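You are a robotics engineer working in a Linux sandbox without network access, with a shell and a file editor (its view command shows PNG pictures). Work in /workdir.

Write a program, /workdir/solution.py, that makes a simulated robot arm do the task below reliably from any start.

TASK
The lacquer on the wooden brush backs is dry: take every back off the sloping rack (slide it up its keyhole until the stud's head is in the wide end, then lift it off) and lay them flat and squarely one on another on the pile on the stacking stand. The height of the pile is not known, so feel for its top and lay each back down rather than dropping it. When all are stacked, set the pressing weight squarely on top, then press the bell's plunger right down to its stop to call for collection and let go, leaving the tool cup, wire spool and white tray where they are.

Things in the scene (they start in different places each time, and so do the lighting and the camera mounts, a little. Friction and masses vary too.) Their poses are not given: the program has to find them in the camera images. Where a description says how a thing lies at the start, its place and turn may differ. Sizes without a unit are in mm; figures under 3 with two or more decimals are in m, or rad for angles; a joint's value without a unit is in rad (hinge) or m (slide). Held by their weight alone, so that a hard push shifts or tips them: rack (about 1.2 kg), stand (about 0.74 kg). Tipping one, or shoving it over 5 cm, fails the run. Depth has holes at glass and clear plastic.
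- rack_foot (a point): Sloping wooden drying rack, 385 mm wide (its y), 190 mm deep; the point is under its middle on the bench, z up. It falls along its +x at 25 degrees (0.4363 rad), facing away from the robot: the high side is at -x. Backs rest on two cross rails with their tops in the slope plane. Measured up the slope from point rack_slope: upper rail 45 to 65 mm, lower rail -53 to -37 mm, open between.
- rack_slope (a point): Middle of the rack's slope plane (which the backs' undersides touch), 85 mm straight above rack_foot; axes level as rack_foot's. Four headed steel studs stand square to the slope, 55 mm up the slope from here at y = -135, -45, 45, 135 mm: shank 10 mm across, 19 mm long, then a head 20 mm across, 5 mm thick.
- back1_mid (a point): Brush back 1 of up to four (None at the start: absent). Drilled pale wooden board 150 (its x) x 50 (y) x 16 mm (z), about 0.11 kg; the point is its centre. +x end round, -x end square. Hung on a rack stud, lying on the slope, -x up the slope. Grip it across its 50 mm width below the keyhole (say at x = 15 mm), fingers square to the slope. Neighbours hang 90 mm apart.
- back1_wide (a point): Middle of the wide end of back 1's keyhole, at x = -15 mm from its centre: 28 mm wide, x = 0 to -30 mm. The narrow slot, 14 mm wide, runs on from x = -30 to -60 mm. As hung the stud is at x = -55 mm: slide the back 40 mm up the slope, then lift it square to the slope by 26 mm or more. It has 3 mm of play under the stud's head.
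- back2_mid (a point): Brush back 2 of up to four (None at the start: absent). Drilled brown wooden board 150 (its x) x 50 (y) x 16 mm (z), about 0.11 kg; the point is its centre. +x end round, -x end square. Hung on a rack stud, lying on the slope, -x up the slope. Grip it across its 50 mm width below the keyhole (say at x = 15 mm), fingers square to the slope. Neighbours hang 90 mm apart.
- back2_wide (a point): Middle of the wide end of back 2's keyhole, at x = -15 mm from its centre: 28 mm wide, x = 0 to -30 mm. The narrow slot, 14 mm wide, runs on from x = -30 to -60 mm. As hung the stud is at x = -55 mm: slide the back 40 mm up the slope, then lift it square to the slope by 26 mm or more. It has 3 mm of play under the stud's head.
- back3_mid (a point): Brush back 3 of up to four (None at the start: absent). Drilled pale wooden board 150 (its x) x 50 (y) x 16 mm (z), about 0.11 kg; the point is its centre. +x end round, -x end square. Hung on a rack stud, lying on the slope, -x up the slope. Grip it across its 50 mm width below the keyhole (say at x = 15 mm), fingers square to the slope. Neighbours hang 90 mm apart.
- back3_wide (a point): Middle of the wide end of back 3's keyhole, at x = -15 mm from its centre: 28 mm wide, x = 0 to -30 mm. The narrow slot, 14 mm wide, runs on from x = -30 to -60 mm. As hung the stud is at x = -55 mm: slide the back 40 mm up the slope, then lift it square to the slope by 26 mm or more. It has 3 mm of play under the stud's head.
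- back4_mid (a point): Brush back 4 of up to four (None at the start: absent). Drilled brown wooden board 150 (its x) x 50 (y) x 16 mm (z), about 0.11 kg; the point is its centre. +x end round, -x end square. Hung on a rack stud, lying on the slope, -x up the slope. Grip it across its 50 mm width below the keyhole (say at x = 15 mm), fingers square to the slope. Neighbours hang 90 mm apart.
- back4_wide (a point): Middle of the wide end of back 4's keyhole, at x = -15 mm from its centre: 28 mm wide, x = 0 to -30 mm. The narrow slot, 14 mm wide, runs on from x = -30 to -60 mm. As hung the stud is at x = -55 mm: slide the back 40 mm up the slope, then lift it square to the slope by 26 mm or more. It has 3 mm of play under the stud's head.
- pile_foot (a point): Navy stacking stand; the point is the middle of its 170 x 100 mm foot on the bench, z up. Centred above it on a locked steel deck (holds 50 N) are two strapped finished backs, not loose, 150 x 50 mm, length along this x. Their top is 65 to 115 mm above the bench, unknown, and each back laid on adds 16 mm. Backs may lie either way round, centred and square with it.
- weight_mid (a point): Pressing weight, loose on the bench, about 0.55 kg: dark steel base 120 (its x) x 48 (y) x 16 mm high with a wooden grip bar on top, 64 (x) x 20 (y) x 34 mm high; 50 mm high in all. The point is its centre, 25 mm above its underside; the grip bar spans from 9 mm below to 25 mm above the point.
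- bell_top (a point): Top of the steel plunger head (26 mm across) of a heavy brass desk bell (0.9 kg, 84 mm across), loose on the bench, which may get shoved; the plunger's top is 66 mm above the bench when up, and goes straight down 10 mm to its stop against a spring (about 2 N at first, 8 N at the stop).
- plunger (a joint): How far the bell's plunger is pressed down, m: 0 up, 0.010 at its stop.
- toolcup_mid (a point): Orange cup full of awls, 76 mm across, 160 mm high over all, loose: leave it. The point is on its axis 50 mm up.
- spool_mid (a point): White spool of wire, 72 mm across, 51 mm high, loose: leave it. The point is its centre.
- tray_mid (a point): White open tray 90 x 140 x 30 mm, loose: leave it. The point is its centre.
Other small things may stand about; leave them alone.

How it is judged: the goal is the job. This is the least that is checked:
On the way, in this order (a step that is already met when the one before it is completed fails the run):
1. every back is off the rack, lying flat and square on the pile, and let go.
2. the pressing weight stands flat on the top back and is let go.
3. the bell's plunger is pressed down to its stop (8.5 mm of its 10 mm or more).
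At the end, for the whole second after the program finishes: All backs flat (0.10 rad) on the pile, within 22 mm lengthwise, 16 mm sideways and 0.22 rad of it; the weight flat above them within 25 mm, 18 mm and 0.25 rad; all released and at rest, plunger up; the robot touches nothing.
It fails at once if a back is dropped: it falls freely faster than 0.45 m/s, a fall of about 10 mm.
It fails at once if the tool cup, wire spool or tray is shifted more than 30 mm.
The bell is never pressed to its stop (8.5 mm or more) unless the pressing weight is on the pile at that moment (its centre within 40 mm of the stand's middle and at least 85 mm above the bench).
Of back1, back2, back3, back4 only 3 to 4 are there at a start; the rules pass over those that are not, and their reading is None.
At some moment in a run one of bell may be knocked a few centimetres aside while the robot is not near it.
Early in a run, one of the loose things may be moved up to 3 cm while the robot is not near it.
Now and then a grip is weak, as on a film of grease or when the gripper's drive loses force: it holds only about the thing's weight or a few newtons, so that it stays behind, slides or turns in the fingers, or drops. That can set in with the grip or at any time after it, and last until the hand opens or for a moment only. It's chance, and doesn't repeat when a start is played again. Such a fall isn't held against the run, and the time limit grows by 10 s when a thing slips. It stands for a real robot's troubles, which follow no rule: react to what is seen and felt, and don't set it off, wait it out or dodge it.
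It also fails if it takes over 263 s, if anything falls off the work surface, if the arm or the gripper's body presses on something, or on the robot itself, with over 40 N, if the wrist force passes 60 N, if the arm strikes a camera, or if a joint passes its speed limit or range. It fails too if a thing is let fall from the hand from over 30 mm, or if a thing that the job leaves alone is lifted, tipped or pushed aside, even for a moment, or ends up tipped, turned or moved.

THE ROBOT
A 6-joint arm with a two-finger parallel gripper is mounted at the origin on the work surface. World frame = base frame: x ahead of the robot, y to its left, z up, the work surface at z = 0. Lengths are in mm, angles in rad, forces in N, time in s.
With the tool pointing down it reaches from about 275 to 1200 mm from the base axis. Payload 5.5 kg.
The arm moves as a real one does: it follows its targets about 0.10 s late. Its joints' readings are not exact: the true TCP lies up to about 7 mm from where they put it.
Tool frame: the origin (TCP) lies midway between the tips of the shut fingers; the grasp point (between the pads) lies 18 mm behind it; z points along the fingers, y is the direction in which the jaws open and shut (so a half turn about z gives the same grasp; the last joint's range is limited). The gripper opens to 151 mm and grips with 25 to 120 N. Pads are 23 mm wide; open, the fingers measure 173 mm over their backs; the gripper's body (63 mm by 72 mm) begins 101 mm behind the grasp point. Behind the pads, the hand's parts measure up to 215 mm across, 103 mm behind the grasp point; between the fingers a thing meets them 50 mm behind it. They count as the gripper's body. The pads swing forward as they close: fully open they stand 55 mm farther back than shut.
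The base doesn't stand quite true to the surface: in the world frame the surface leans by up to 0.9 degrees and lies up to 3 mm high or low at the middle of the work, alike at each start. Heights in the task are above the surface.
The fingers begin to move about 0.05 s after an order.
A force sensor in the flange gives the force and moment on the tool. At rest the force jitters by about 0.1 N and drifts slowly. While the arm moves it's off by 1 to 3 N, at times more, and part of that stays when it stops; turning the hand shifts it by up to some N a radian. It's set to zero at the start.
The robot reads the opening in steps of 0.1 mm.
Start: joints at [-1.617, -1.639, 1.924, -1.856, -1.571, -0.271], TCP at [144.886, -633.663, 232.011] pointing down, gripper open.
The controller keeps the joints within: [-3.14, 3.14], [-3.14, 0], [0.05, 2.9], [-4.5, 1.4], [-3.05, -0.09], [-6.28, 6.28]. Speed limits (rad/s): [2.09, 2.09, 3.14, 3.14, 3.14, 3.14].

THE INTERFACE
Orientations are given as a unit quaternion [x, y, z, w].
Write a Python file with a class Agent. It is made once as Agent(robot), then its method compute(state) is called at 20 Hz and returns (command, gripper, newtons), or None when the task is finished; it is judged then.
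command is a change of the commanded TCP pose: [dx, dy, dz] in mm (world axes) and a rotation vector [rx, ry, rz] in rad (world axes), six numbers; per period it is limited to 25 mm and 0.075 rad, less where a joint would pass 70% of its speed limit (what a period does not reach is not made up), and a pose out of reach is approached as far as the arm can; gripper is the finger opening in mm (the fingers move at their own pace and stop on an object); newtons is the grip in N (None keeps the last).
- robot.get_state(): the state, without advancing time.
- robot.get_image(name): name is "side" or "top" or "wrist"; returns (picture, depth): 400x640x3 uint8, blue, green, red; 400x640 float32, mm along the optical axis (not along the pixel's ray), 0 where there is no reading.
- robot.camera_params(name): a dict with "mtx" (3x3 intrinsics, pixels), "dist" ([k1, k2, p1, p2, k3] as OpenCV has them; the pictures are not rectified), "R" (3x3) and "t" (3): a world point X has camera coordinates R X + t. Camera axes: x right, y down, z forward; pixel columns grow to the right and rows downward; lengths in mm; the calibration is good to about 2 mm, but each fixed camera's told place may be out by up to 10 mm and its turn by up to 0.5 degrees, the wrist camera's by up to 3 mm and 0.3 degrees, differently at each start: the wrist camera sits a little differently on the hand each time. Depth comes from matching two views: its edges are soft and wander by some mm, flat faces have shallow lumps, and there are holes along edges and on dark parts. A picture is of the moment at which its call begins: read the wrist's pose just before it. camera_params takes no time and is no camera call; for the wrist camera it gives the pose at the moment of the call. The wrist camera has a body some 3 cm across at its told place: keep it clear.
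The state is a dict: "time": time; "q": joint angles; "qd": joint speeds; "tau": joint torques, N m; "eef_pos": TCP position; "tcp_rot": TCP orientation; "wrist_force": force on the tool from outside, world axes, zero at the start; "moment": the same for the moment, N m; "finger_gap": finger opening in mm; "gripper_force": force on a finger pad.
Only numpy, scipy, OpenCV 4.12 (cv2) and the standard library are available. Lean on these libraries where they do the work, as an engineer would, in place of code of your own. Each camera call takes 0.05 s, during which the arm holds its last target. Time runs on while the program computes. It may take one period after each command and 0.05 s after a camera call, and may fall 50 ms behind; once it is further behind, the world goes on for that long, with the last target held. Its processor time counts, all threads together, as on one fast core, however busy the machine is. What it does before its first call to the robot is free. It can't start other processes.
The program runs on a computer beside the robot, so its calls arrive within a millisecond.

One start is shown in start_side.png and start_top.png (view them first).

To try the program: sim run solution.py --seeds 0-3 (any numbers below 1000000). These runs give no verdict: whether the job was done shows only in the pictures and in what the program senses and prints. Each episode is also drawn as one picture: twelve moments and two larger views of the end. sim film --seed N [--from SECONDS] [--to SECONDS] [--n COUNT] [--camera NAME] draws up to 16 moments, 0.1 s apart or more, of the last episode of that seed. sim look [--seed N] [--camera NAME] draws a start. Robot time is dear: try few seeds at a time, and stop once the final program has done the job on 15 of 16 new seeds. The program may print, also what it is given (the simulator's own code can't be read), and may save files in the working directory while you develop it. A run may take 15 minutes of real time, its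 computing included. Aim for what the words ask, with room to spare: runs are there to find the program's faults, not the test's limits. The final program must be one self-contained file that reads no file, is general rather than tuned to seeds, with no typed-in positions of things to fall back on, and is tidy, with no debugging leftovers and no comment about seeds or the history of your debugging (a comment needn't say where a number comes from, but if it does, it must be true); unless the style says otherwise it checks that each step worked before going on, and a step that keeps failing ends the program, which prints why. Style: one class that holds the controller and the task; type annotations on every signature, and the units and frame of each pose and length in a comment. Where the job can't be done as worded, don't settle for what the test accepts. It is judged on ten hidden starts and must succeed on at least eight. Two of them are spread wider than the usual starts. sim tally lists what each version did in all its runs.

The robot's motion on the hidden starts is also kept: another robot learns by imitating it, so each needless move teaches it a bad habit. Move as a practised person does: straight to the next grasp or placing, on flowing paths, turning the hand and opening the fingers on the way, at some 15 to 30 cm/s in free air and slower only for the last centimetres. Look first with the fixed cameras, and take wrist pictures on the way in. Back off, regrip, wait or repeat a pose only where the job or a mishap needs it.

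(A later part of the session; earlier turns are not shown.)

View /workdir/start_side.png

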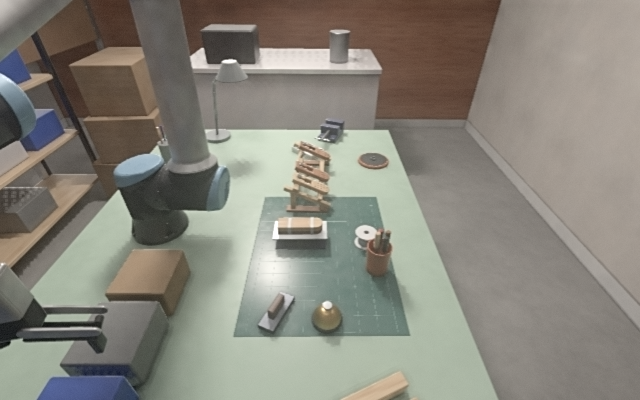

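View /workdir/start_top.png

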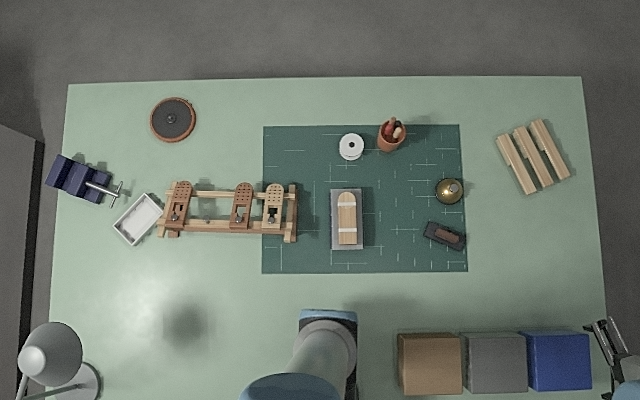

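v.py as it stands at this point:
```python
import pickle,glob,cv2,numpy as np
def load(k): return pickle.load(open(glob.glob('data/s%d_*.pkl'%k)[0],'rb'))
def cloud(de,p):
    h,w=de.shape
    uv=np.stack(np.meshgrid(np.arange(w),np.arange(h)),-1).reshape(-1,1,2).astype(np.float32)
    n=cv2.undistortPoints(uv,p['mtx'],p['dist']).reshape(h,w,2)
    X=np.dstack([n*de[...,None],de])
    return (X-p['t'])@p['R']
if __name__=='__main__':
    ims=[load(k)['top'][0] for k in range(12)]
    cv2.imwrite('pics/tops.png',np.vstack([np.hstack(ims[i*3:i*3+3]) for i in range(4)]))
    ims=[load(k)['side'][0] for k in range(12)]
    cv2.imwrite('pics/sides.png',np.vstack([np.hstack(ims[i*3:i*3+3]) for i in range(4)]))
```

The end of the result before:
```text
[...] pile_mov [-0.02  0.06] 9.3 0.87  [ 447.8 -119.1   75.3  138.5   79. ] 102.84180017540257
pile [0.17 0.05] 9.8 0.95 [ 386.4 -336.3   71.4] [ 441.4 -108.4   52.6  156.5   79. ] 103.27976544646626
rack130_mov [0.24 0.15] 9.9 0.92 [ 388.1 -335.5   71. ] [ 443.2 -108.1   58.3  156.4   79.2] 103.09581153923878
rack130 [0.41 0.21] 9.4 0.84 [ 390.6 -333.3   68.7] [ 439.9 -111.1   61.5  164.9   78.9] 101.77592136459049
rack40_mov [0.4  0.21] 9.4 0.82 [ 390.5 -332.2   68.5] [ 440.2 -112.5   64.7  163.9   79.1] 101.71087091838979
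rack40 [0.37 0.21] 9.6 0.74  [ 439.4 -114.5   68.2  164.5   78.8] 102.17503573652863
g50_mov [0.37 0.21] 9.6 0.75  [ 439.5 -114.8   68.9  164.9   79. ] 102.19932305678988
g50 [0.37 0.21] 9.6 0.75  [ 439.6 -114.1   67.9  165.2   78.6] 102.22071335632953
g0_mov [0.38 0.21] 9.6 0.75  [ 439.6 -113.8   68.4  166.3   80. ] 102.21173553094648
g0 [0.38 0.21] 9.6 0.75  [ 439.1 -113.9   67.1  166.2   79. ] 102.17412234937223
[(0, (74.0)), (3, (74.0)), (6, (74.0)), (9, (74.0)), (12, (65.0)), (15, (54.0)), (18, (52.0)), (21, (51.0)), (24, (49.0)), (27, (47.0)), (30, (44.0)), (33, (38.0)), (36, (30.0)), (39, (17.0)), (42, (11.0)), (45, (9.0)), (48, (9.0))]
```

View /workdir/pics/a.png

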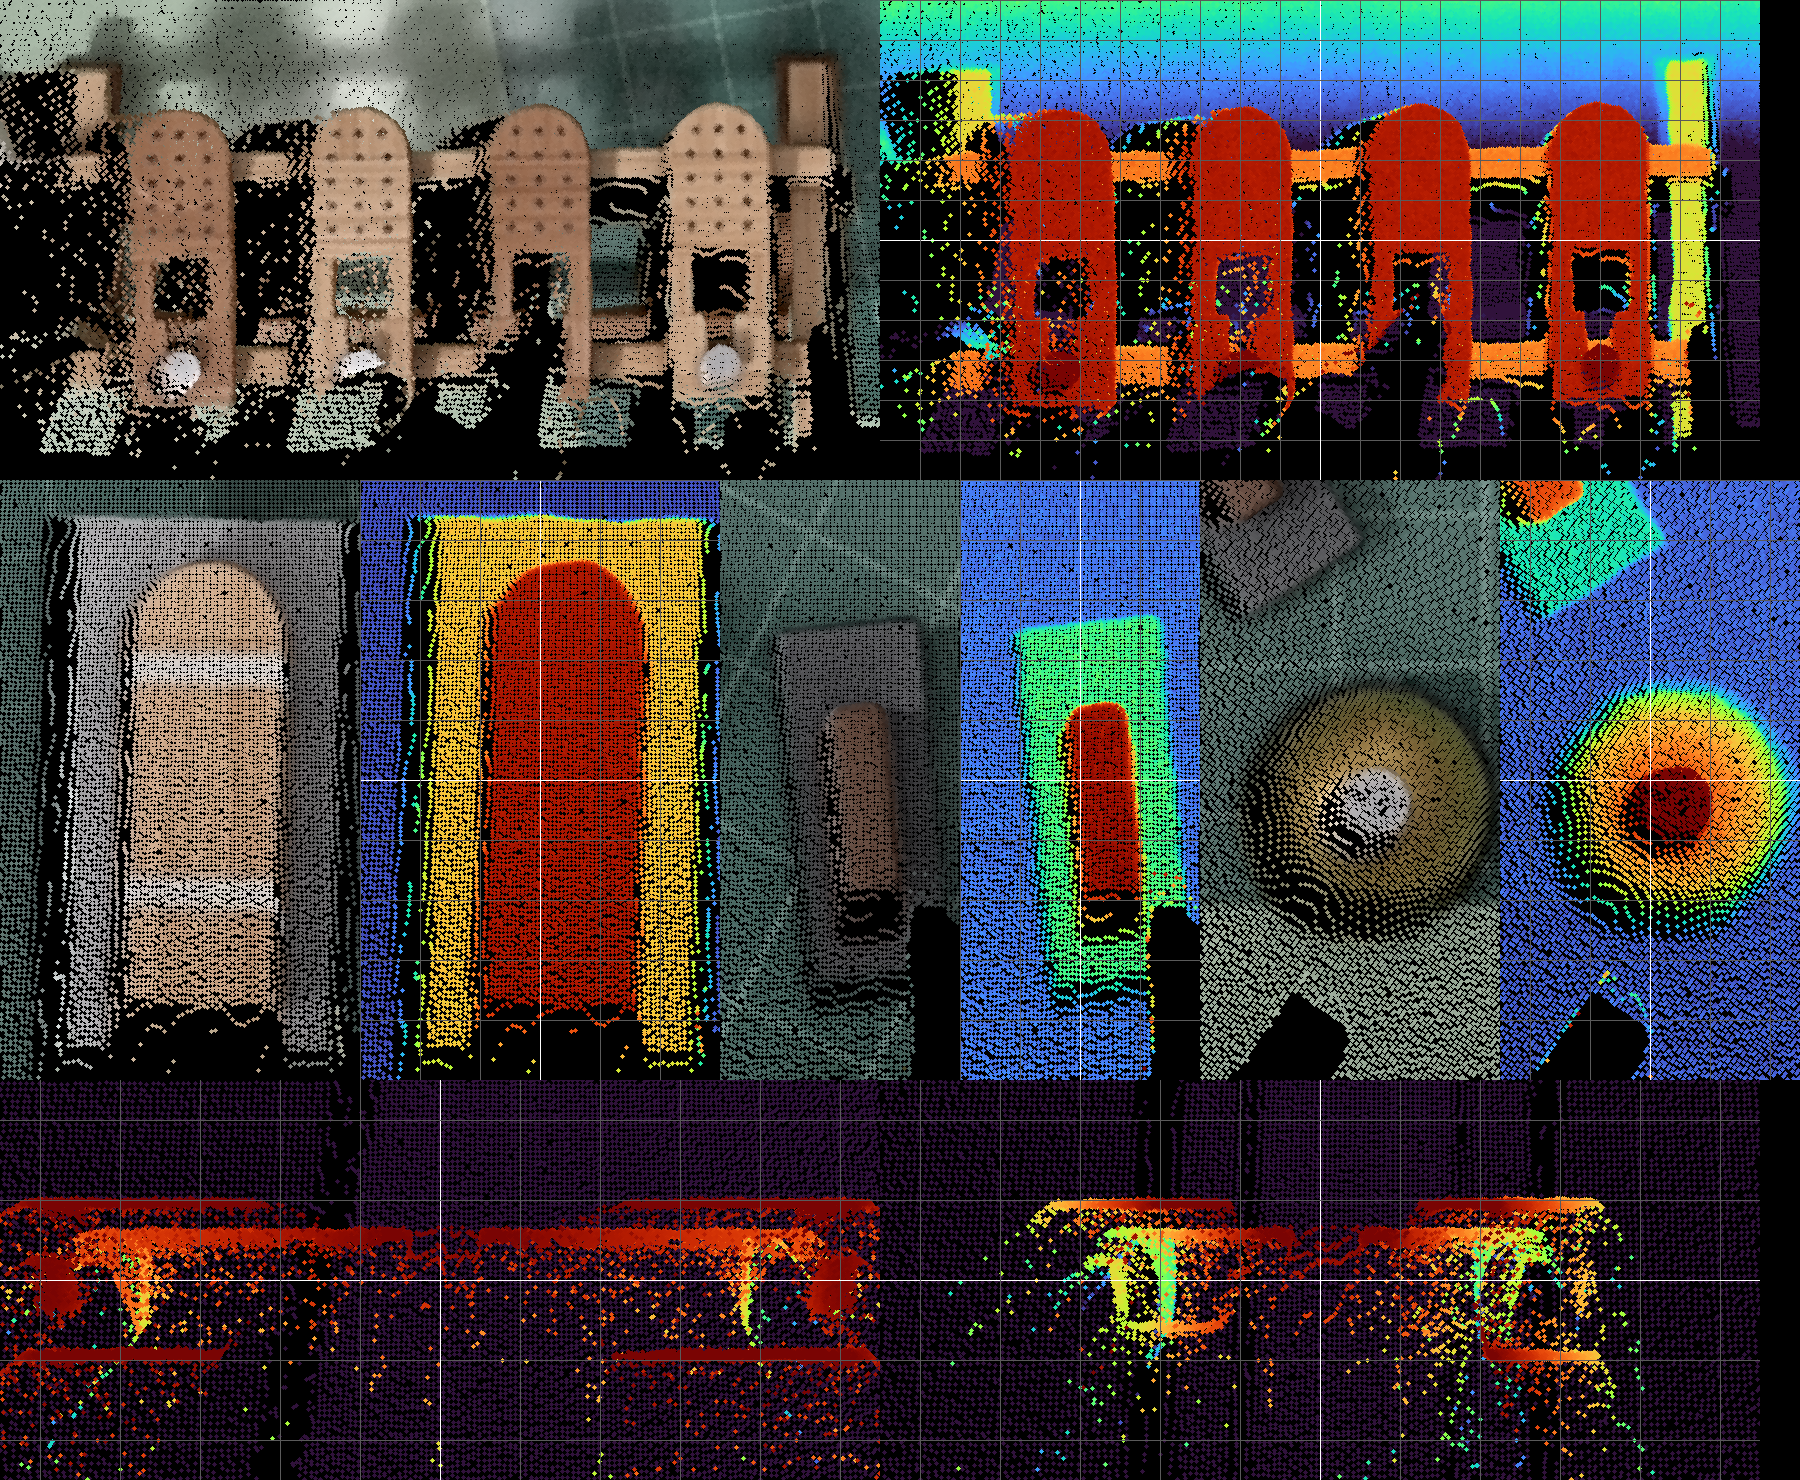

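```bash
cd /workdir; cat > solution.py <<'E'
"""Stack the brush backs from the drying rack, set the weight on them and ring the bell.

Units: lengths mm, angles rad, forces N, times s.
A pose is a 4x4 matrix, in the world (robot base) frame unless a comment names another frame.
Tool frame: origin at the TCP, z along the fingers, y across the jaws, wrist camera on the +x side.
Face frame of a thing: origin in the middle of its upper face, z out of it, x along its length.
The weight's face is the top of its steel base and the bell's is the top of its plunger. The
rack's frame is level, with its origin on the middle of the upper rail and x towards the low side.
"""
from collections import deque
from typing import Any, Generator, Optional, Sequence

import cv2
import numpy as np
from scipy import ndimage, optimize
from scipy.spatial.transform import Rotation

Pose = np.ndarray
View = dict[str, Any]  # one picture: world "points" (mm, NaN if unread), "wood" mask, "camera", "tcp"
Steps = Generator[np.ndarray, None, Any]  # yields one arm command per period

PERIOD = 0.05  # s

# The things (mm, rad).
THICKNESS = 16.0  # from the face to the underside, of a back and of the weight
WIDTH = {"back": 50.0, "weight": 20.0}  # between the pads
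SLOPE = 0.4363
STUDS_Y = (-135.0, -45.0, 45.0, 135.0)  # rack frame
HUNG_X = -55.0  # stud of a hanging back, face frame
WIDE_X = -15.0  # wide end of the keyhole, face frame
BAR_HEIGHT = 34.0  # grip bar above the weight's face
PLUNGER_TRAVEL = 10.0
# Lowest and highest that the surface over each frame's origin stands above the bench.
STANDS = {"rack": (108.0, 108.0), "pile": (65.0, 180.0), "weight": (50.0, 50.0), "bell": (66.0, 66.0)}

# The hand (mm, N).
LINK = 80.0  # radius on which the pads swing
TIPS = {"back": (8.0, 0.0, -12.0), "weight": (0.0, 0.0, 7.0)}  # gripping finger tips, face frame
OPENING = {"back": 76.0, "weight": 42.0}
GRIP = {"back": 45.0, "weight": 60.0}
LIGHT_GRIP = 25.0

# Motion (mm, mm/s, mm/s^2, N).
FAST, NEAR, CREEP = 270.0, 90.0, 12.0
ACCELERATION = 600.0
TURN_LEVER = 250.0  # mm of path that one rad of turning counts for
SMOOTHING = 4  # periods over which the commands are averaged
CORNER = 75.0  # reach of a rounded corner
CLEARANCE = 28.0  # over whatever lies below a flight
BUMP_FORCE, TOUCH_FORCE, STOP_FORCE = 22.0, 3.5, 14.0
ATTEMPTS = 5

# Height map of the bench in front of the robot (mm, world frame).
CELL = 4.0
MAP_CORNER = np.array([0.0, -1000.0])
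MAP_SHAPE = (300, 500)


class Agent:
    """Perception, motion control and the task, run as a generator of arm commands."""

    def __init__(self, robot: Any) -> None:
        self.reliefs = {kind: self.make_relief(kind) for kind in STANDS}
        self.outlines = {kind: self.make_outline(kind) for kind in ("back", "weight", "bell")}
        self.robot = robot
        self.state = robot.get_state()
        self.rays = {name: self.make_rays(name) for name in ("top", "wrist")}
        self.camera_shift = np.zeros(3)  # correction of the wrist camera's place, mm, tool frame

        self.commanded = self.tcp()  # pose last sent to the arm
        self.lead = self.tcp()  # pose that runs along the route, ahead of the smoothing
        self.trail = deque([self.lead] * SMOOTHING, maxlen=SMOOTHING)
        self.route: list[Pose] = []  # TCP poses still to pass
        self.speed = 0.0  # of the lead, mm/s
        self.forces = deque([self.state["wrist_force"]], maxlen=20)  # latest readings, N, world axes
        self.opening = float(self.state["finger_gap"])  # mm
        self.grip = LIGHT_GRIP  # N

        self.skyline = np.zeros((0, 3))  # points on whatever stands on the bench, mm, world
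        self.pile = np.eye(4)  # face of the top of the pile
        self.laid = 0  # things laid on the pile so far
        self.hanging: list[Pose] = []  # faces of the backs whose turn has not come yet
        self.target = np.eye(4)  # face of the thing being dealt with, as last seen
        self.held: Optional[Pose] = None  # face of the thing in the fingers, tool frame
        self.steps = self.run()

    def compute(self, state: dict[str, Any]) -> Optional[tuple[np.ndarray, float, float]]:
        self.state = state
        self.forces.append(state["wrist_force"])
        try:
            command = next(self.steps)
        except StopIteration:
            return None
        except RuntimeError as reason:
            print(f"Giving up: {reason}.")
            return None
        return command, self.opening, self.grip

    def report(self, text: str) -> None:
        print(f"{self.state['time']:5.1f} s: {text}")

    # ------------------------------------------------------------------ geometry

    @staticmethod
    def pose(place: Sequence[float] = (0.0, 0.0, 0.0), yaw: float = 0.0, pitch: float = 0.0,
             roll: float = 0.0) -> Pose:
        """Pose from a place (mm) and turns (rad) about z, the new y and the new x."""
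        result = np.eye(4)
        result[:3, :3] = Rotation.from_euler("ZYX", [yaw, pitch, roll]).as_matrix()
        result[:3, 3] = place
        return result

    @staticmethod
    def local(frame: Pose, points: np.ndarray) -> np.ndarray:
        """World points (mm) in the given frame."""
        return (points - frame[:3, 3]) @ frame[:3, :3]

    @staticmethod
    def yaw(frame: Pose) -> float:
        return float(np.arctan2(frame[1, 0], frame[0, 0]))

    @staticmethod
    def tilt(frame: Pose) -> float:
        """Angle (rad) between the frame's z axis and the vertical."""
        return float(np.arccos(min(1.0, abs(frame[2, 2]))))

    @staticmethod
    def change(start: Pose, end: Pose) -> np.ndarray:
        """Shift (mm) and rotation vector (rad) from one pose to another, world axes."""
        turn = Rotation.from_matrix(end[:3, :3] @ start[:3, :3].T).as_rotvec()
        return np.concatenate([end[:3, 3] - start[:3, 3], turn])

    @staticmethod
    def changed(start: Pose, change: np.ndarray) -> Pose:
        """The pose after a shift (mm) and a turn (rad) about its own origin, world axes."""
        result = start.copy()
        result[:3, :3] = cv2.Rodrigues(change[3:])[0] @ start[:3, :3]
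        result[:3, 3] += change[:3]
        return result

    def blend(self, start: Pose, end: Pose, share: float) -> Pose:
        return self.changed(start, share * self.change(start, end))

    def levelled(self, face: Pose) -> Pose:
        return self.pose(face[:3, 3], self.yaw(face))

    def facing_hand(self, face: Pose) -> Pose:
        """The face frame or its half turn, whichever points the way the hand does."""
        return face if face[:2, 0] @ self.lead[:2, 0] >= 0 else face @ self.pose(yaw=np.pi)

    @staticmethod
    def fit_plane(points: np.ndarray, bands: Sequence[float]) -> Optional[np.ndarray]:
        """(a, b, c) of the plane z = a x + b y + c near z = 0, fitted in narrowing bands (mm)."""
        design = np.column_stack([points[:, :2], np.ones(len(points))])
        plane = np.zeros(3)
        for band in bands:
            near = np.abs(points[:, 2] - design @ plane) < band
            if near.sum() < 30:
                return None
            plane = np.linalg.lstsq(design[near], points[near, 2], rcond=None)[0]
        return plane

    # ------------------------------------------------------------------ models

    @staticmethod
    def make_relief(kind: str) -> np.ndarray:
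        """Points on a thing seen from above: x, y in its frame, z from the surface over its origin (mm)."""
        if kind == "rack":
            along, y = np.mgrid[-12:125:12, -187.5:188:15]
            beside = np.abs(y[..., None] - STUDS_Y).min(axis=-1)
            board = (beside < 24) & ((np.abs(along - 40) > 20) | (beside > 16))
            rail = (beside > 30) & ((np.abs(along) < 8) | (np.abs(along - 100) < 8))
            gap = (beside > 30) & (np.abs(along - 50) < 30) & (np.abs(y) < 135)
            x = along * np.cos(SLOPE) + board * THICKNESS * np.sin(SLOPE)
            z = np.where(gap, -STANDS[kind][0], board * THICKNESS * np.cos(SLOPE) - along * np.sin(SLOPE))
            keep = board | rail | gap
        elif kind == "pile":
            x, y = np.mgrid[-81:82:13.5, -38.5:39:7]
            z = np.where((np.abs(x) < 75) & (np.abs(y) < 25), 0.0, -2 * THICKNESS)
            keep = np.abs(np.abs(y) - 25) > 3
        elif kind == "weight":
            x, y = np.mgrid[-72:73:9, -36:37:6]
            bar, base = (np.abs(x) < 32) & (np.abs(y) < 10), (np.abs(x) < 60) & (np.abs(y) < 24)
            z = np.select([bar, base], [0.0, -BAR_HEIGHT], -STANDS[kind][0])
            keep = (np.abs(y) != 24) & (np.abs(y) != 12)
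        else:
            x, y = np.mgrid[-49:50:7, -49:50:7]
            radius = np.hypot(x, y)
            z = np.interp(radius, [11, 15, 24, 30, 36, 42], [0, -20, -25, -30, -44, -66])
            keep = radius < 52
        return np.column_stack([x[keep], y[keep], z[keep]]).astype(np.float32)

    @staticmethod
    def make_outline(kind: str) -> np.ndarray:
        """Distance (mm) inwards from a face's edge; 1 mm per pixel, columns along x, origin in the middle."""
        half_x, half_y = {"back": (75, 25), "weight": (60, 24), "bell": (13, 13)}[kind]
        y, x = np.mgrid[-half_y - 8:half_y + 9, -half_x - 8:half_x + 9]
        inwards = np.minimum(half_x - np.abs(x), half_y - np.abs(y))
        if kind == "back":
            inwards = np.where(x > half_x - half_y, half_y - np.hypot(x - half_x + half_y, y), inwards)
        elif kind == "bell":
            inwards = half_x - np.hypot(x, y)
        return inwards.astype(np.float32)

    def make_rays(self, name: str) -> np.ndarray:
        """Each pixel's ray at unit depth, camera frame."""
        camera = self.robot.camera_params(name)
        pixels = np.dstack(np.meshgrid(np.arange(640), np.arange(400))).astype(np.float32)
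        flat = cv2.undistortPoints(pixels.reshape(-1, 1, 2), camera["mtx"], camera["dist"])
        return cv2.convertPointsToHomogeneous(flat).reshape(400, 640, 3)

    # ------------------------------------------------------------------ seeing

    def look(self, name: str = "wrist") -> View:
        self.state = self.robot.get_state()
        tcp, camera = self.tcp(), dict(self.robot.camera_params(name))
        picture, depth = self.robot.get_image(name)
        if name == "wrist":
            camera["t"] = camera["t"] - camera["R"] @ tcp[:3, :3] @ self.camera_shift
        depth = np.where(depth > 0, depth, np.float32(np.nan))
        to_world = np.column_stack([camera["R"].T, -camera["R"].T @ camera["t"]])
        points = cv2.transform(self.rays[name] * depth[..., None], to_world)
        wood = picture[..., 2] > np.float32(1.06) * picture[..., 1]
        return {"points": points, "wood": wood, "camera": camera, "tcp": tcp}

    def centre_camera(self) -> None:
        """Find the wrist camera's sideways error from the finger links, which are symmetric."""
        view = self.look()
        x, y, z = self.local(view["tcp"], view["points"][200:].reshape(-1, 3)).T  # mm, tool frame
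        links = (np.abs(x - 19) < 5) & (np.abs(z + 125) < 45) & (np.abs(y) < 120)
        if links.sum() > 1000:
            self.camera_shift[1] -= np.clip(np.percentile(y[links], [0.5, 99.5]).mean(), -4.0, 4.0)

    def height_map(self, view: View) -> tuple[np.ndarray, np.ndarray]:
        """Heights above the bench (mm, NaN where unseen), and the bench's plane in the world."""
        points = view["points"].reshape(-1, 3)
        points = points[np.abs(points[:, 2] - 105) < 135]
        rows, columns = ((points[:, :2] - MAP_CORNER) / CELL + 0.5).astype(int).T
        inside = (rows > 0) & (rows < MAP_SHAPE[0]) & (columns > 0) & (columns < MAP_SHAPE[1])
        bench = self.fit_plane(points[::37][inside[::37]], (25.0, 10.0, 5.0))
        if bench is None:
            raise RuntimeError("the bench is not in view")
        cells = (rows * MAP_SHAPE[1] + columns)[inside]
        above = (points[:, 2] - points[:, :2] @ bench[:2] - bench[2])[inside]
        counts = np.bincount(cells, minlength=np.prod(MAP_SHAPE))
        heights = np.bincount(cells, above, len(counts)) / np.where(counts, counts, np.nan)
        return heights.reshape(MAP_SHAPE).astype(np.float32), bench

    def spot(self, kind: str, chart: tuple[np.ndarray, np.ndarray], near: Optional[Pose] = None) -> Optional[Pose]:
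        """Rough frame of a thing standing on the bench: where its relief best fits a height map."""
        heights, bench = chart
        relief, (low, high) = self.reliefs[kind], STANDS[kind]
        cells = np.argwhere((heights > low - 12) & (heights < high + 10))
        places = MAP_CORNER + CELL * cells
        if near is None:
            wanted = np.linalg.norm(places, axis=1) > 250
        else:
            wanted = np.linalg.norm(places - near[:2, 3], axis=1) < 90
        if kind == "pile":
            wanted &= cells.sum(axis=1) % 2 == 0
        cells, places = cells[wanted] @ (MAP_SHAPE[1], 1), places[wanted]
        if not len(cells):
            return None
        tops = np.clip(heights.take(cells), low, high)
        if kind == "bell":
            yaws = np.zeros(1)
        elif kind != "weight" and near is not None:
            yaws = self.yaw(near) + np.linspace(-0.15, 0.15, 7)
        else:
            yaws = np.arange(-1.0, 1.01, 0.04) if kind == "rack" else np.arange(-1.6, 1.55, 0.1)
        best, found = 0.45, None
        for yaw in yaws:
            offsets = np.rint(relief[:, :2] @ self.pose(yaw=yaw)[:2, :2].T / CELL).astype(int)
            misfit = heights.take(cells[:, None] + offsets @ (MAP_SHAPE[1], 1), mode="clip")
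            misfit -= tops[:, None] + relief[:, 2]
            scores = np.where(np.isnan(misfit), 0.3, np.maximum(1 - (misfit / 12) ** 2, 0)).mean(axis=1)
            i = scores.argmax()
            if scores[i] > best:
                z = tops[i] + places[i] @ bench[:2] + bench[2] - (BAR_HEIGHT if kind == "weight" else 0)
                best, found = scores[i], self.pose((*places[i], z), yaw)
        return found

    def rectify(self, view: View, face: Pose, shape: Sequence[int]) -> np.ndarray:
        """What the camera sees through each mm^2 of a face's plane, as points in the face frame (mm)."""
        camera = view["camera"]
        corner = face @ (-(shape[1] // 2), -(shape[0] // 2), 0, 1)
        to_camera = np.column_stack([camera["R"] @ face[:3, :2], camera["R"] @ corner[:3] + camera["t"]])
        maps = cv2.initUndistortRectifyMap(camera["mtx"], camera["dist"], np.linalg.pinv(to_camera), np.eye(3),
                                           (shape[1], shape[0]), cv2.CV_32FC1)
        seen = cv2.remap(view["points"], *maps, cv2.INTER_NEAREST, borderValue=(np.nan,) * 3)
        return cv2.transform(seen, np.linalg.inv(face)[:3])

    def fit_face(self, view: View, kind: str, guess: Pose, reach: int = 24) -> tuple[Optional[Pose], float]:
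        """Exact frame of a face up to `reach` mm from a guess (None if it is not there), and the fit's score."""
        outline, face = self.outlines[kind], guess
        for _ in range(2):
            points = self.rectify(view, face, outline.shape)[outline > 3][::3]
            close = points[np.abs(points[:, 2]) < 10, 2]
            if len(close) < 30:
                return None, 0.0
            rise = np.percentile(close, 60)
            plane = np.zeros(3) if kind == "bell" else self.fit_plane(points - (0, 0, rise), (6.0, 3.0, 2.0))
            if plane is None:
                return None, 0.0
            face = face @ self.pose((0, 0, rise + plane[2]), 0, -np.arctan(plane[0]), np.arctan(plane[1]))

        # Evidence is 1 on the plane, -1 where the camera sees past it and 0 where it is hidden.
        z = self.rectify(view, face, np.add(outline.shape, 2 * reach))[..., 2]
        evidence = np.where(z < 4, np.clip(z + 2.5, -1, 1), 0).astype(np.float32)
        smooth = cv2.GaussianBlur(evidence, (0, 0), 1.5)
        middle = (evidence.shape[1] // 2, evidence.shape[0] // 2)
        trials = []
        for degrees in range(-9, 10, 3):
            turned = cv2.warpAffine(smooth, cv2.getRotationMatrix2D(middle, degrees, 1), smooth.shape[::-1])
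            _, score, _, (column, row) = cv2.minMaxLoc(cv2.matchTemplate(turned, np.sign(outline), cv2.TM_CCORR))
            trials.append((score, column - reach, row - reach, degrees))
        grid = np.indices(outline.shape) - np.reshape(outline.shape, (2, 1, 1)) // 2
        edge = (np.abs(outline) < 4.5) & (grid.sum(axis=0) % 3 == 0)
        edge_grid, edge_side = grid[:, edge], np.sign(outline[edge])

        def read(image: np.ndarray, where: np.ndarray, fit: np.ndarray) -> np.ndarray:
            """The image under outline pixels that are placed by fit = (x mm, y mm, degrees)."""
            cos, sin = np.cos(np.radians(fit[2])), np.sin(np.radians(fit[2]))
            moved = np.array([[cos, sin], [-sin, cos]]) @ where + [[middle[1] + fit[1]], [middle[0] + fit[0]]]
            return ndimage.map_coordinates(image, moved, order=1)

        def cost(fit: np.ndarray) -> float:
            return -float(read(smooth, edge_grid, fit) @ edge_side)

        start = np.array(max(trials)[1:], float)
        simplex = start + np.vstack([np.zeros(3), np.eye(3)])
        best = optimize.minimize(cost, start, method="Nelder-Mead",
                                 options={"initial_simplex": simplex, "xatol": 0.1, "fatol": 1.0, "maxfev": 60})
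        inside = read(evidence, grid[:, outline > 2][:, ::5], best.x)
        outside = read(evidence, grid[:, outline < -3][:, ::5], best.x)
        on, past = np.mean(inside > 0.5), np.mean(inside < -0.5)
        if on < 0.25 or past > 0.45 * on or np.mean(outside > 0.5) > 0.25:
            return None, 0.0
        return face @ self.pose((best.x[0], best.x[1], 0), np.radians(best.x[2])), -best.fun / len(edge_side)

    def fit_either_way(self, view: View, kind: str, guess: Pose, reach: int = 24) -> Optional[Pose]:
        """As fit_face, where it is not known which end is which."""
        one, other = (self.fit_face(view, kind, guess @ self.pose(yaw=yaw), reach) for yaw in (0.0, np.pi))
        return one[0] if one[1] >= other[1] else other[0]

    def find_stud(self, view: View, face: Pose) -> Optional[np.ndarray]:
        """Where a stud passes through a back's keyhole (mm, world), if one does."""
        x, y, z = self.rectify(view, face, (61, 181)).reshape(-1, 3).T  # mm, face frame
        head = (np.abs(z - 8.5) < 3) & (np.abs(y) < 17) & (x > -72) & (x < 5)
        if head.sum() < 120:
            return None
        return (face @ (np.median(x[head]), np.median(y[head]), 0, 1))[:3]

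    def find_held(self, view: View, kind: str) -> Optional[Pose]:
        """Face of the gripped thing in the tool frame; it may have swung about the line between the pads."""
        pads = self.pose((0, 0, -10))  # tool frame
        for swing in (0.0, 0.25, -0.25, 0.5, -0.5, 0.75, -0.75, 1.0, -1.0):
            guess = view["tcp"] @ pads @ self.pose(pitch=swing) @ np.linalg.inv(pads) @ self.held
            face, _ = self.fit_face(view, kind, guess)
            if face is not None:
                held = np.linalg.inv(view["tcp"]) @ face
                if abs(held[1, 3]) < 6 and abs(held[1, 1]) > 0.99:
                    return held
        return None

    def survey(self) -> dict[str, Pose]:
        """Rough frames of the rack, pile, weight and bell from the top camera; notes which studs hold a back."""
        view = self.look("top")
        chart = heights, bench = self.height_map(view)
        found = {kind: self.spot(kind, chart) for kind in STANDS}
        for kind, frame in found.items():
            if frame is None:
                raise RuntimeError(f"the {kind} is not to be seen")
        standing = (heights > 15) & (heights < 180)
        places = MAP_CORNER + CELL * np.argwhere(standing)
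        self.skyline = np.column_stack([places, heights[standing]])[np.linalg.norm(places, axis=1) > 290]
        for y in STUDS_Y:
            face = found["rack"] @ self.pose(pitch=SLOPE) @ self.pose((-HUNG_X, y, THICKNESS))
            patch = self.rectify(view, face @ self.pose((20, 0, 0)), (25, 25))
            if np.mean(np.abs(patch[..., 2]) < 12) > 0.5:
                self.hanging.append(face)
        if not self.hanging:
            raise RuntimeError("no back is to be seen on the rack")
        # Starting at the pile's end, no back is ever carried over another.
        if self.local(found["rack"], found["pile"][:3, 3])[1] > 0:
            self.hanging.reverse()
        return found

    # ------------------------------------------------------------------ moving

    def tcp(self) -> Pose:
        result = self.pose(self.state["eef_pos"])
        result[:3, :3] = Rotation.from_quat(self.state["tcp_rot"]).as_matrix()
        return result

    def tick(self, periods: int = 1) -> Steps:
        """Command the running mean of the lead's latest poses."""
        for _ in range(periods):
            self.trail.append(self.lead)
            command = np.mean([self.change(self.commanded, pose) for pose in self.trail], axis=0)
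            self.commanded = self.changed(self.commanded, command)
            yield command
            if self.held is not None and self.state["finger_gap"] < 10:
                self.held = None
                raise RuntimeError("it slipped out of the fingers")

    def halt(self) -> None:
        """Drop the route and stay where the arm is now."""
        self.lead, self.route, self.speed = self.tcp(), [], 0.0
        self.trail.extend([self.lead] * SMOOTHING)

    def legs(self, lever: float = TURN_LEVER) -> np.ndarray:
        """Length (mm) of each leg of the route, a turn counting for `lever` mm per rad."""
        poses = np.array([self.lead, *self.route])
        cosines = (np.einsum("nij,nij->n", poses[1:, :3, :3], poses[:-1, :3, :3]) - 1) / 2
        shifts = np.linalg.norm(np.diff(poses[:, :3, 3], axis=0), axis=1)
        return np.maximum(shifts, lever * np.arccos(np.clip(cosines, -1, 1)))

    def advance(self, top_speed: float, end_speed: float) -> Steps:
        """Move the lead along the route for one period; speeds in mm/s."""
        legs = self.legs()
        braking = np.sqrt(end_speed ** 2 + ACCELERATION * legs.sum())
        self.speed = min(top_speed, braking, self.speed + ACCELERATION * PERIOD)
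        stride = self.speed * PERIOD
        for leg in legs:
            if leg > stride:
                self.lead = self.blend(self.lead, self.route[0], stride / leg)
                break
            self.lead = self.route.pop(0)
            stride -= leg
        yield from self.tick()

    def follow(self, top_speed: float = FAST, end_speed: float = 0.0, short: float = 0.0) -> Steps:
        """Follow the route until `short` mm are left; on a bump, give way and fail."""
        while self.route and self.legs(0.0).sum() >= short:
            yield from self.advance(top_speed, end_speed)
            push = self.forces[-1] - np.median(self.forces, axis=0)
            if np.linalg.norm(push) > BUMP_FORCE:
                self.halt()
                self.lead = self.pose(3 * push / np.linalg.norm(push)) @ self.lead
                yield from self.tick(SMOOTHING)
                raise RuntimeError("the hand met something")

    def move(self, goal: Pose, top_speed: float, end_speed: float = 0.0) -> Steps:
        self.route = [goal]
        yield from self.follow(top_speed, end_speed)

    def backed_off(self, tool: Pose, distance: float) -> Pose:
        """The TCP pose drawn back by a distance (mm) along the fingers."""
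        return tool @ self.pose((0, 0, -distance))

    def rounded(self, before: Pose, corner: Pose, after: Pose) -> list[Pose]:
        """TCP poses on a parabola that rounds a corner."""
        sides = [self.change(corner, end) for end in (before, after)]
        into, out = (side * CORNER / max(CORNER, np.linalg.norm(side[:3])) for side in sides)
        return [self.changed(corner, (1 - u) ** 2 * into + u ** 2 * out) for u in np.linspace(0, 1, 11)]

    def plan_flight(self, goal: Pose, straight: float) -> None:
        """Route up, over all that is in the way and down to a TCP pose, the last `straight` mm along the fingers."""
        start, span = self.lead[:2, 3], goal[:2, 3] - self.lead[:2, 3]
        entry = self.backed_off(goal, straight)
        along = np.clip((self.skyline[:, :2] - start) @ span / max(span @ span, 1.0), 0, 1)
        below = np.linalg.norm(self.skyline[:, :2] - start - along[:, None] * span, axis=1) < 95
        cruise = self.skyline[below, 2].max(initial=0.0) + CLEARANCE  # TCP height, mm
        if self.held is not None:
            cruise += self.held[2, 3] + THICKNESS + 75 * abs(self.held[2, 0])
        up = self.backed_off(self.lead, max(0.0, (self.lead[2, 3] - cruise) / self.lead[2, 2]))
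        over = self.backed_off(entry, max(20.0, (entry[2, 3] - cruise) / entry[2, 2]))
        middle = self.blend(up, over, 0.5)
        self.route = [*self.rounded(self.lead, up, middle), *self.rounded(middle, over, entry), entry, goal]

    def retarget(self, goal: Pose) -> None:
        """Bend the route to a new last TCP pose; the bend is done within the first half of what is left."""
        if not self.route:
            self.route = [goal]
        travelled = np.cumsum(self.legs()) + 1e-6
        correction = goal @ np.linalg.inv(self.route[-1])
        self.route = [self.blend(pose, correction @ pose, min(1.0, 2 * way / travelled[-1]))
                      for pose, way in zip(self.route, travelled)]

    def feel_down(self, depth: float, force: float, rest: float) -> Steps:
        """Creep down at most `depth` mm; returns whether the upward force rose `force` N over its `rest` value."""
        self.route = [self.pose((0, 0, -depth)) @ self.lead]
        for _ in range(int(depth / (CREEP * PERIOD)) + 2 * SMOOTHING):
            yield from self.advance(CREEP, CREEP)
            if self.forces[-1][2] - rest > force:
                self.halt()
                return True
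        return False

    def resting_force(self) -> float:
        """Upward force reading (N) of the last moments, as a zero for feeling."""
        return float(np.median(np.array(self.forces)[-5:, 2]))

    def close_on(self, kind: str) -> Steps:
        self.opening, self.grip = 0.0, GRIP[kind]
        for _ in range(20):
            gap = self.state["finger_gap"]
            yield from self.tick()
            if abs(gap - self.state["finger_gap"]) < 0.3 and self.state["gripper_force"] > 0.6 * self.grip:
                break
        if abs(self.state["finger_gap"] - WIDTH[kind]) > 4 or self.state["gripper_force"] < 0.5 * self.grip:
            raise RuntimeError("the fingers got no firm grip")

    def let_go(self, kind: str) -> Steps:
        self.held, self.opening = None, OPENING[kind]
        for _ in range(20):
            if self.state["finger_gap"] > WIDTH[kind] + 10:
                return
            yield from self.tick()
        raise RuntimeError("the fingers do not open")

    # ------------------------------------------------------------------ the task

    def run(self) -> Steps:
        found = self.survey()
        self.centre_camera()
        self.pile = found["pile"]
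        self.report(f"{len(self.hanging)} backs hang on the rack")
        yield from self.approach_rack(found["rack"])
        while self.hanging:
            self.target = self.hanging.pop(0)
            yield from self.stack("back")
        self.target = found["weight"]
        yield from self.stack("weight")
        self.target = found["bell"]
        yield from self.ring()

    def grasp_pose(self, kind: str, face: Pose) -> Pose:
        """TCP pose that grips a thing with the given face."""
        swing = LINK - np.sqrt(LINK ** 2 - (WIDTH[kind] / 2) ** 2)  # tips behind the TCP, mm
        return self.facing_hand(face @ self.pose(TIPS[kind])) @ self.pose((0, 0, -swing), roll=np.pi)

    def approach_rack(self, rack: Pose) -> Steps:
        """Set off for the first back, and place the rack anew once the wrist camera sees it."""
        self.opening = OPENING["back"]
        self.plan_flight(self.grasp_pose("back", self.hanging[0]), 30.0)
        yield from self.follow(short=190.0)
        seen = self.spot("rack", self.height_map(self.look()), rack)
        if seen is not None:
            self.hanging = [seen @ np.linalg.inv(rack) @ face for face in self.hanging]
            self.retarget(self.grasp_pose("back", self.hanging[0]))

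    def stack(self, kind: str) -> Steps:
        """Bring the target onto the pile, starting again from wherever a mishap leaves it."""
        for attempt in range(ATTEMPTS):
            try:
                if self.held is None:
                    if attempt:
                        yield from self.search(kind)
                    yield from self.pick(kind)
                yield from self.lay(kind)
                return
            except RuntimeError as reason:
                self.report(f"{kind}: {reason}")
                self.halt()
        raise RuntimeError(f"the {kind} is not on the pile after {ATTEMPTS} attempts")

    def search(self, kind: str) -> Steps:
        yield from self.let_go(kind)

    def pick(self, kind: str) -> Steps:
        """Grip the target and lift it clear."""
        self.opening = OPENING[kind] if kind == "back" else self.opening
        if not self.route:
            self.plan_flight(self.grasp_pose(kind, self.target), 35.0)
        if kind == "weight":
            yield from self.follow(short=170.0)
            self.opening = OPENING[kind]
            seen = self.spot(kind, self.height_map(self.look()), self.target)
            if seen is not None:
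                self.target = seen
                self.retarget(self.grasp_pose(kind, seen))
        yield from self.follow(short=75.0)
        view = self.look()
        face, _ = self.fit_face(view, kind, self.target)
        if face is None:
            raise RuntimeError("it is not where it was seen")
        self.target = face
        stud = self.find_stud(view, face) if kind == "back" else None
        self.retarget(self.grasp_pose(kind, face))
        yield from self.follow()
        yield from self.tick(SMOOTHING - 1)
        yield from self.close_on(kind)
        self.held = np.linalg.inv(self.lead) @ face
        if stud is not None:
            yield from self.unhook(stud)

    def unhook(self, stud: np.ndarray) -> Steps:
        """Slide the gripped back until its wide end is at the stud (mm, world), and lift it off."""
        for _ in range(3):
            face = self.lead @ self.held
            slide = self.local(face, stud) - (WIDE_X, 0, 0)  # mm, face frame
            slide[2] = 1.2 - self.local(self.target, face[:3, 3])[2]
            if np.abs(slide[:2]).max() < 2.5:
                break
            yield from self.move(self.pose(face[:3, :3] @ slide) @ self.lead, NEAR)
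            yield from self.tick(SMOOTHING - 1)
            view = self.look()
            held = self.find_held(view, "back")
            if held is None or np.linalg.norm(held[:3, 3] - self.held[:3, 3]) > 6:
                self.held = None
                raise RuntimeError("it slid in the fingers")
            self.held = held
            seen = self.find_stud(view, view["tcp"] @ held)
            stud = stud if seen is None else seen
        yield from self.move(self.backed_off(self.lead, 32.0), 1.5 * NEAR, 1.5 * NEAR)

    def laying_pose(self, above: float) -> Pose:
        """TCP pose that holds the gripped thing square with the pile, `above` mm over its top."""
        place = self.pile @ self.pose((0, 0, THICKNESS + above))
        if place[:2, 0] @ (self.lead @ self.held)[:2, 0] < 0:
            place = place @ self.pose(yaw=np.pi)
        return place @ np.linalg.inv(self.held)

    def lay(self, kind: str) -> Steps:
        """Carry the gripped thing to the pile, feel it down, let go and check how it lies."""
        self.plan_flight(self.laying_pose(5.0), 8.0)
        while np.linalg.norm(self.lead[:2, 3] - self.pile[:2, 3]) > 100:
            yield from self.follow(short=self.legs(0.0).sum() - 1)
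        view = self.look()
        top = self.fit_either_way(view, "back", self.pile, 45)
        if top is None:
            raise RuntimeError("the pile is not where it was seen")
        if not self.laid or np.linalg.norm(top[:3, 3] - self.pile[:3, 3]) > 8:
            self.pile = self.levelled(top)
        self.retarget(self.laying_pose(5.0))
        yield from self.follow(end_speed=CREEP, short=25.0)
        held = self.find_held(self.look(), kind)
        if held is not None:
            self.held = held
        self.retarget(self.laying_pose(5.0))
        yield from self.follow(end_speed=CREEP)
        touched = yield from self.feel_down(12.0, TOUCH_FORCE, self.resting_force())
        yield from self.let_go(kind)
        yield from self.move(self.backed_off(self.lead, 20.0 if kind == "back" else 35.0), FAST, FAST)
        expected = self.pile @ self.pose((0, 0, THICKNESS))
        face = self.fit_either_way(self.look(), kind, expected)
        if face is None:
            raise RuntimeError("it does not lie on the pile")
        x, y, z = self.local(expected, face[:3, 3])
        turn = np.arcsin(np.sin(2 * (self.yaw(face) - self.yaw(expected)))) / 2
        self.report(f"{kind} laid {x:+.1f} mm along, {y:+.1f} mm across, {z:+.1f} mm high, turned {turn:+.3f} rad {touched}")
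        self.pile = self.pose((0, 0, z)) @ expected
        self.laid += 1
        crest = [(self.pile @ (x, 0, BAR_HEIGHT if kind == "weight" else 0, 1))[:3] for x in (-75, 0, 75)]
        self.skyline = np.vstack([self.skyline, crest])

    def ring(self) -> Steps:
        yaw = self.yaw(self.lead)
        self.plan_flight(self.pose(self.target[:3, 3] + (0, 0, 5), yaw, roll=np.pi), 20.0)
        yield from self.follow(short=150.0)
        self.opening = 0.0
        view = self.look()
        seen = self.spot("bell", self.height_map(view), self.target)
        face, _ = self.fit_face(view, "bell", seen, 10)
        self.retarget(self.pose(face[:3, 3] + (0, 0, 5), yaw, roll=np.pi))
        yield from self.follow(end_speed=CREEP)
        pressed = yield from self.feel_down(22.0, STOP_FORCE, self.resting_force())
        self.report(f"bell {pressed} {face[2, 3] - self.lead[2, 3]}")
        yield from self.tick(3)
        yield from self.move(self.backed_off(self.lead, 50.0), FAST)
        yield from self.tick(SMOOTHING + 2)
E
cat > off.py <<'E'
from v import *
import time,sys,re
src=open('solution.py').read().replace("        return found\n\n    def rectify","        self.best=best\n        return found\n\n    def rectify")
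ns={}; exec(src,ns); Agent=ns['Agent']
class Fake:
    def __init__(s,d): s.d=d
    def get_state(s): return s.d['state']
    def camera_params(s,n): return s.d[n][2]
    def get_image(s,n): return s.d[n][:2]
if __name__=='__main__':
  for k in range(12):
    a=Agent(Fake(load(k))); t=time.time(); f=a.survey(); t=time.time()-t; a.centre_camera()
    H,b=a.height_map(a.look('top')); o=''
    for kind,p in f.items():
        a.spot(kind,(H,b)); s1=a.best; G=H.copy(); i,j=((p[:2,3]-ns['MAP_CORNER'])/4).astype(int); r=55 if kind=='rack' else 16; G[i-r:i+r,j-r:j+r]=0; a.spot(kind,(G,b))
        o+=f" {kind} {p[:3,3].round()} {a.yaw(p):.2f} {s1:.2f}/{a.best:.2f}"
    print(k,len(a.hanging),o,round(t,2),a.camera_shift[1].round(1))
E
python3 off.py
```

```text
0 4  rack [476. 248. 116.] -0.16 0.59/0.45 pile [ 448. -104.  100.] -0.20 0.92/0.61 weight [ 512. -276.   20.] 0.50 0.87/0.63 bell [ 388. -332.   70.] 0.00 0.82/0.45 0.89 -1.4
1 3  rack [588. 120. 111.] 0.16 0.52/0.45 pile [ 564. -244.   87.] -0.10 0.79/0.60 weight [ 544. -408.   12.] 0.90 0.85/0.63 bell [ 372. -236.   66.] 0.00 0.79/0.47 0.83 1.6
2 4  rack [596. 144. 117.] -0.12 0.59/0.45 pile [ 604. -212.  110.] 0.00 0.79/0.60 weight [ 448. -320.   22.] 0.10 0.87/0.64 bell [ 552. -436.   71.] 0.00 0.75/0.45 0.95 -0.8
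3 4  rack [420. 240. 115.] 0.04 0.60/0.45 pile [ 432. -112.   85.] -0.10 0.84/0.63 weight [ 628. -284.   22.] -0.90 0.84/0.63 bell [ 488. -344.   73.] 0.00 0.77/0.54 0.83 -0.6
4 4  rack [512. 144. 101.] -0.16 0.63/0.45 pile [ 460. -212.   88.] 0.20 0.83/0.61 weight [ 484. -436.    6.] -0.70 0.84/0.62 bell [ 600. -352.   56.] 0.00 0.77/0.47 0.89 -0.4
5 3  rack [552. 112. 105.] -0.08 0.54/0.45 pile [ 544. -256.   99.] -0.10 0.77/0.61 weight [ 536. -408.   10.] 0.90 0.83/0.63 bell [ 380. -260.   62.] 0.00 0.81/0.55 0.82 -1.1
6 3  rack [448. 196. 110.] -0.04 0.53/0.45 pile [ 468. -156.   77.] -0.20 0.90/0.60 weight [ 508. -380.   18.] 0.50 0.86/0.64 bell [ 644. -296.   68.] 0.00 0.80/0.50 0.81 -1.3
7 4  rack [496. 140. 110.] -0.08 0.66/0.45 pile [ 496. -208.   92.] -0.20 0.84/0.60 weight [ 464. -444.   15.] -0.50 0.85/0.63 bell [ 644. -316.   66.] 0.00 0.78/0.48 0.63 0.3
8 4  rack [560. 120. 117.] 0.08 0.62/0.45 pile [ 576. -240.   90.] -0.20 0.85/0.60 weight [ 520. -404.   23.] 0.20 0.83/0.64 bell [ 332. -340.   74.] 0.00 0.81/0.55 0.8 0.7
9 4  rack [616. 116. 112.] 0.08 0.60/0.45 pile [ 608. -224.  109.] 0.30 0.79/0.61 weight [ 544. -396.   18.] -1.30 0.85/0.63 bell [ 372. -320.   69.] 0.00 0.78/0.55 0.9 -1.4
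10 4  rack [536. 224. 110.] -0.08 0.60/0.45 pile [ 484. -108.   75.] 0.20 0.83/0.60 weight [ 404. -400.   11.] -0.70 0.84/0.63 bell [ 512. -276.   62.] 0.00 0.77/0.59 0.95 1.6
11 4  rack [440. 132. 112.] -0.16 0.64/0.45 pile [ 484. -220.   91.] -0.20 0.83/0.61 weight [ 416. -444.   18.] 1.10 0.85/0.63 bell [ 536. -440.   66.] 0.00 0.75/0.50 1.28 -0.9
```

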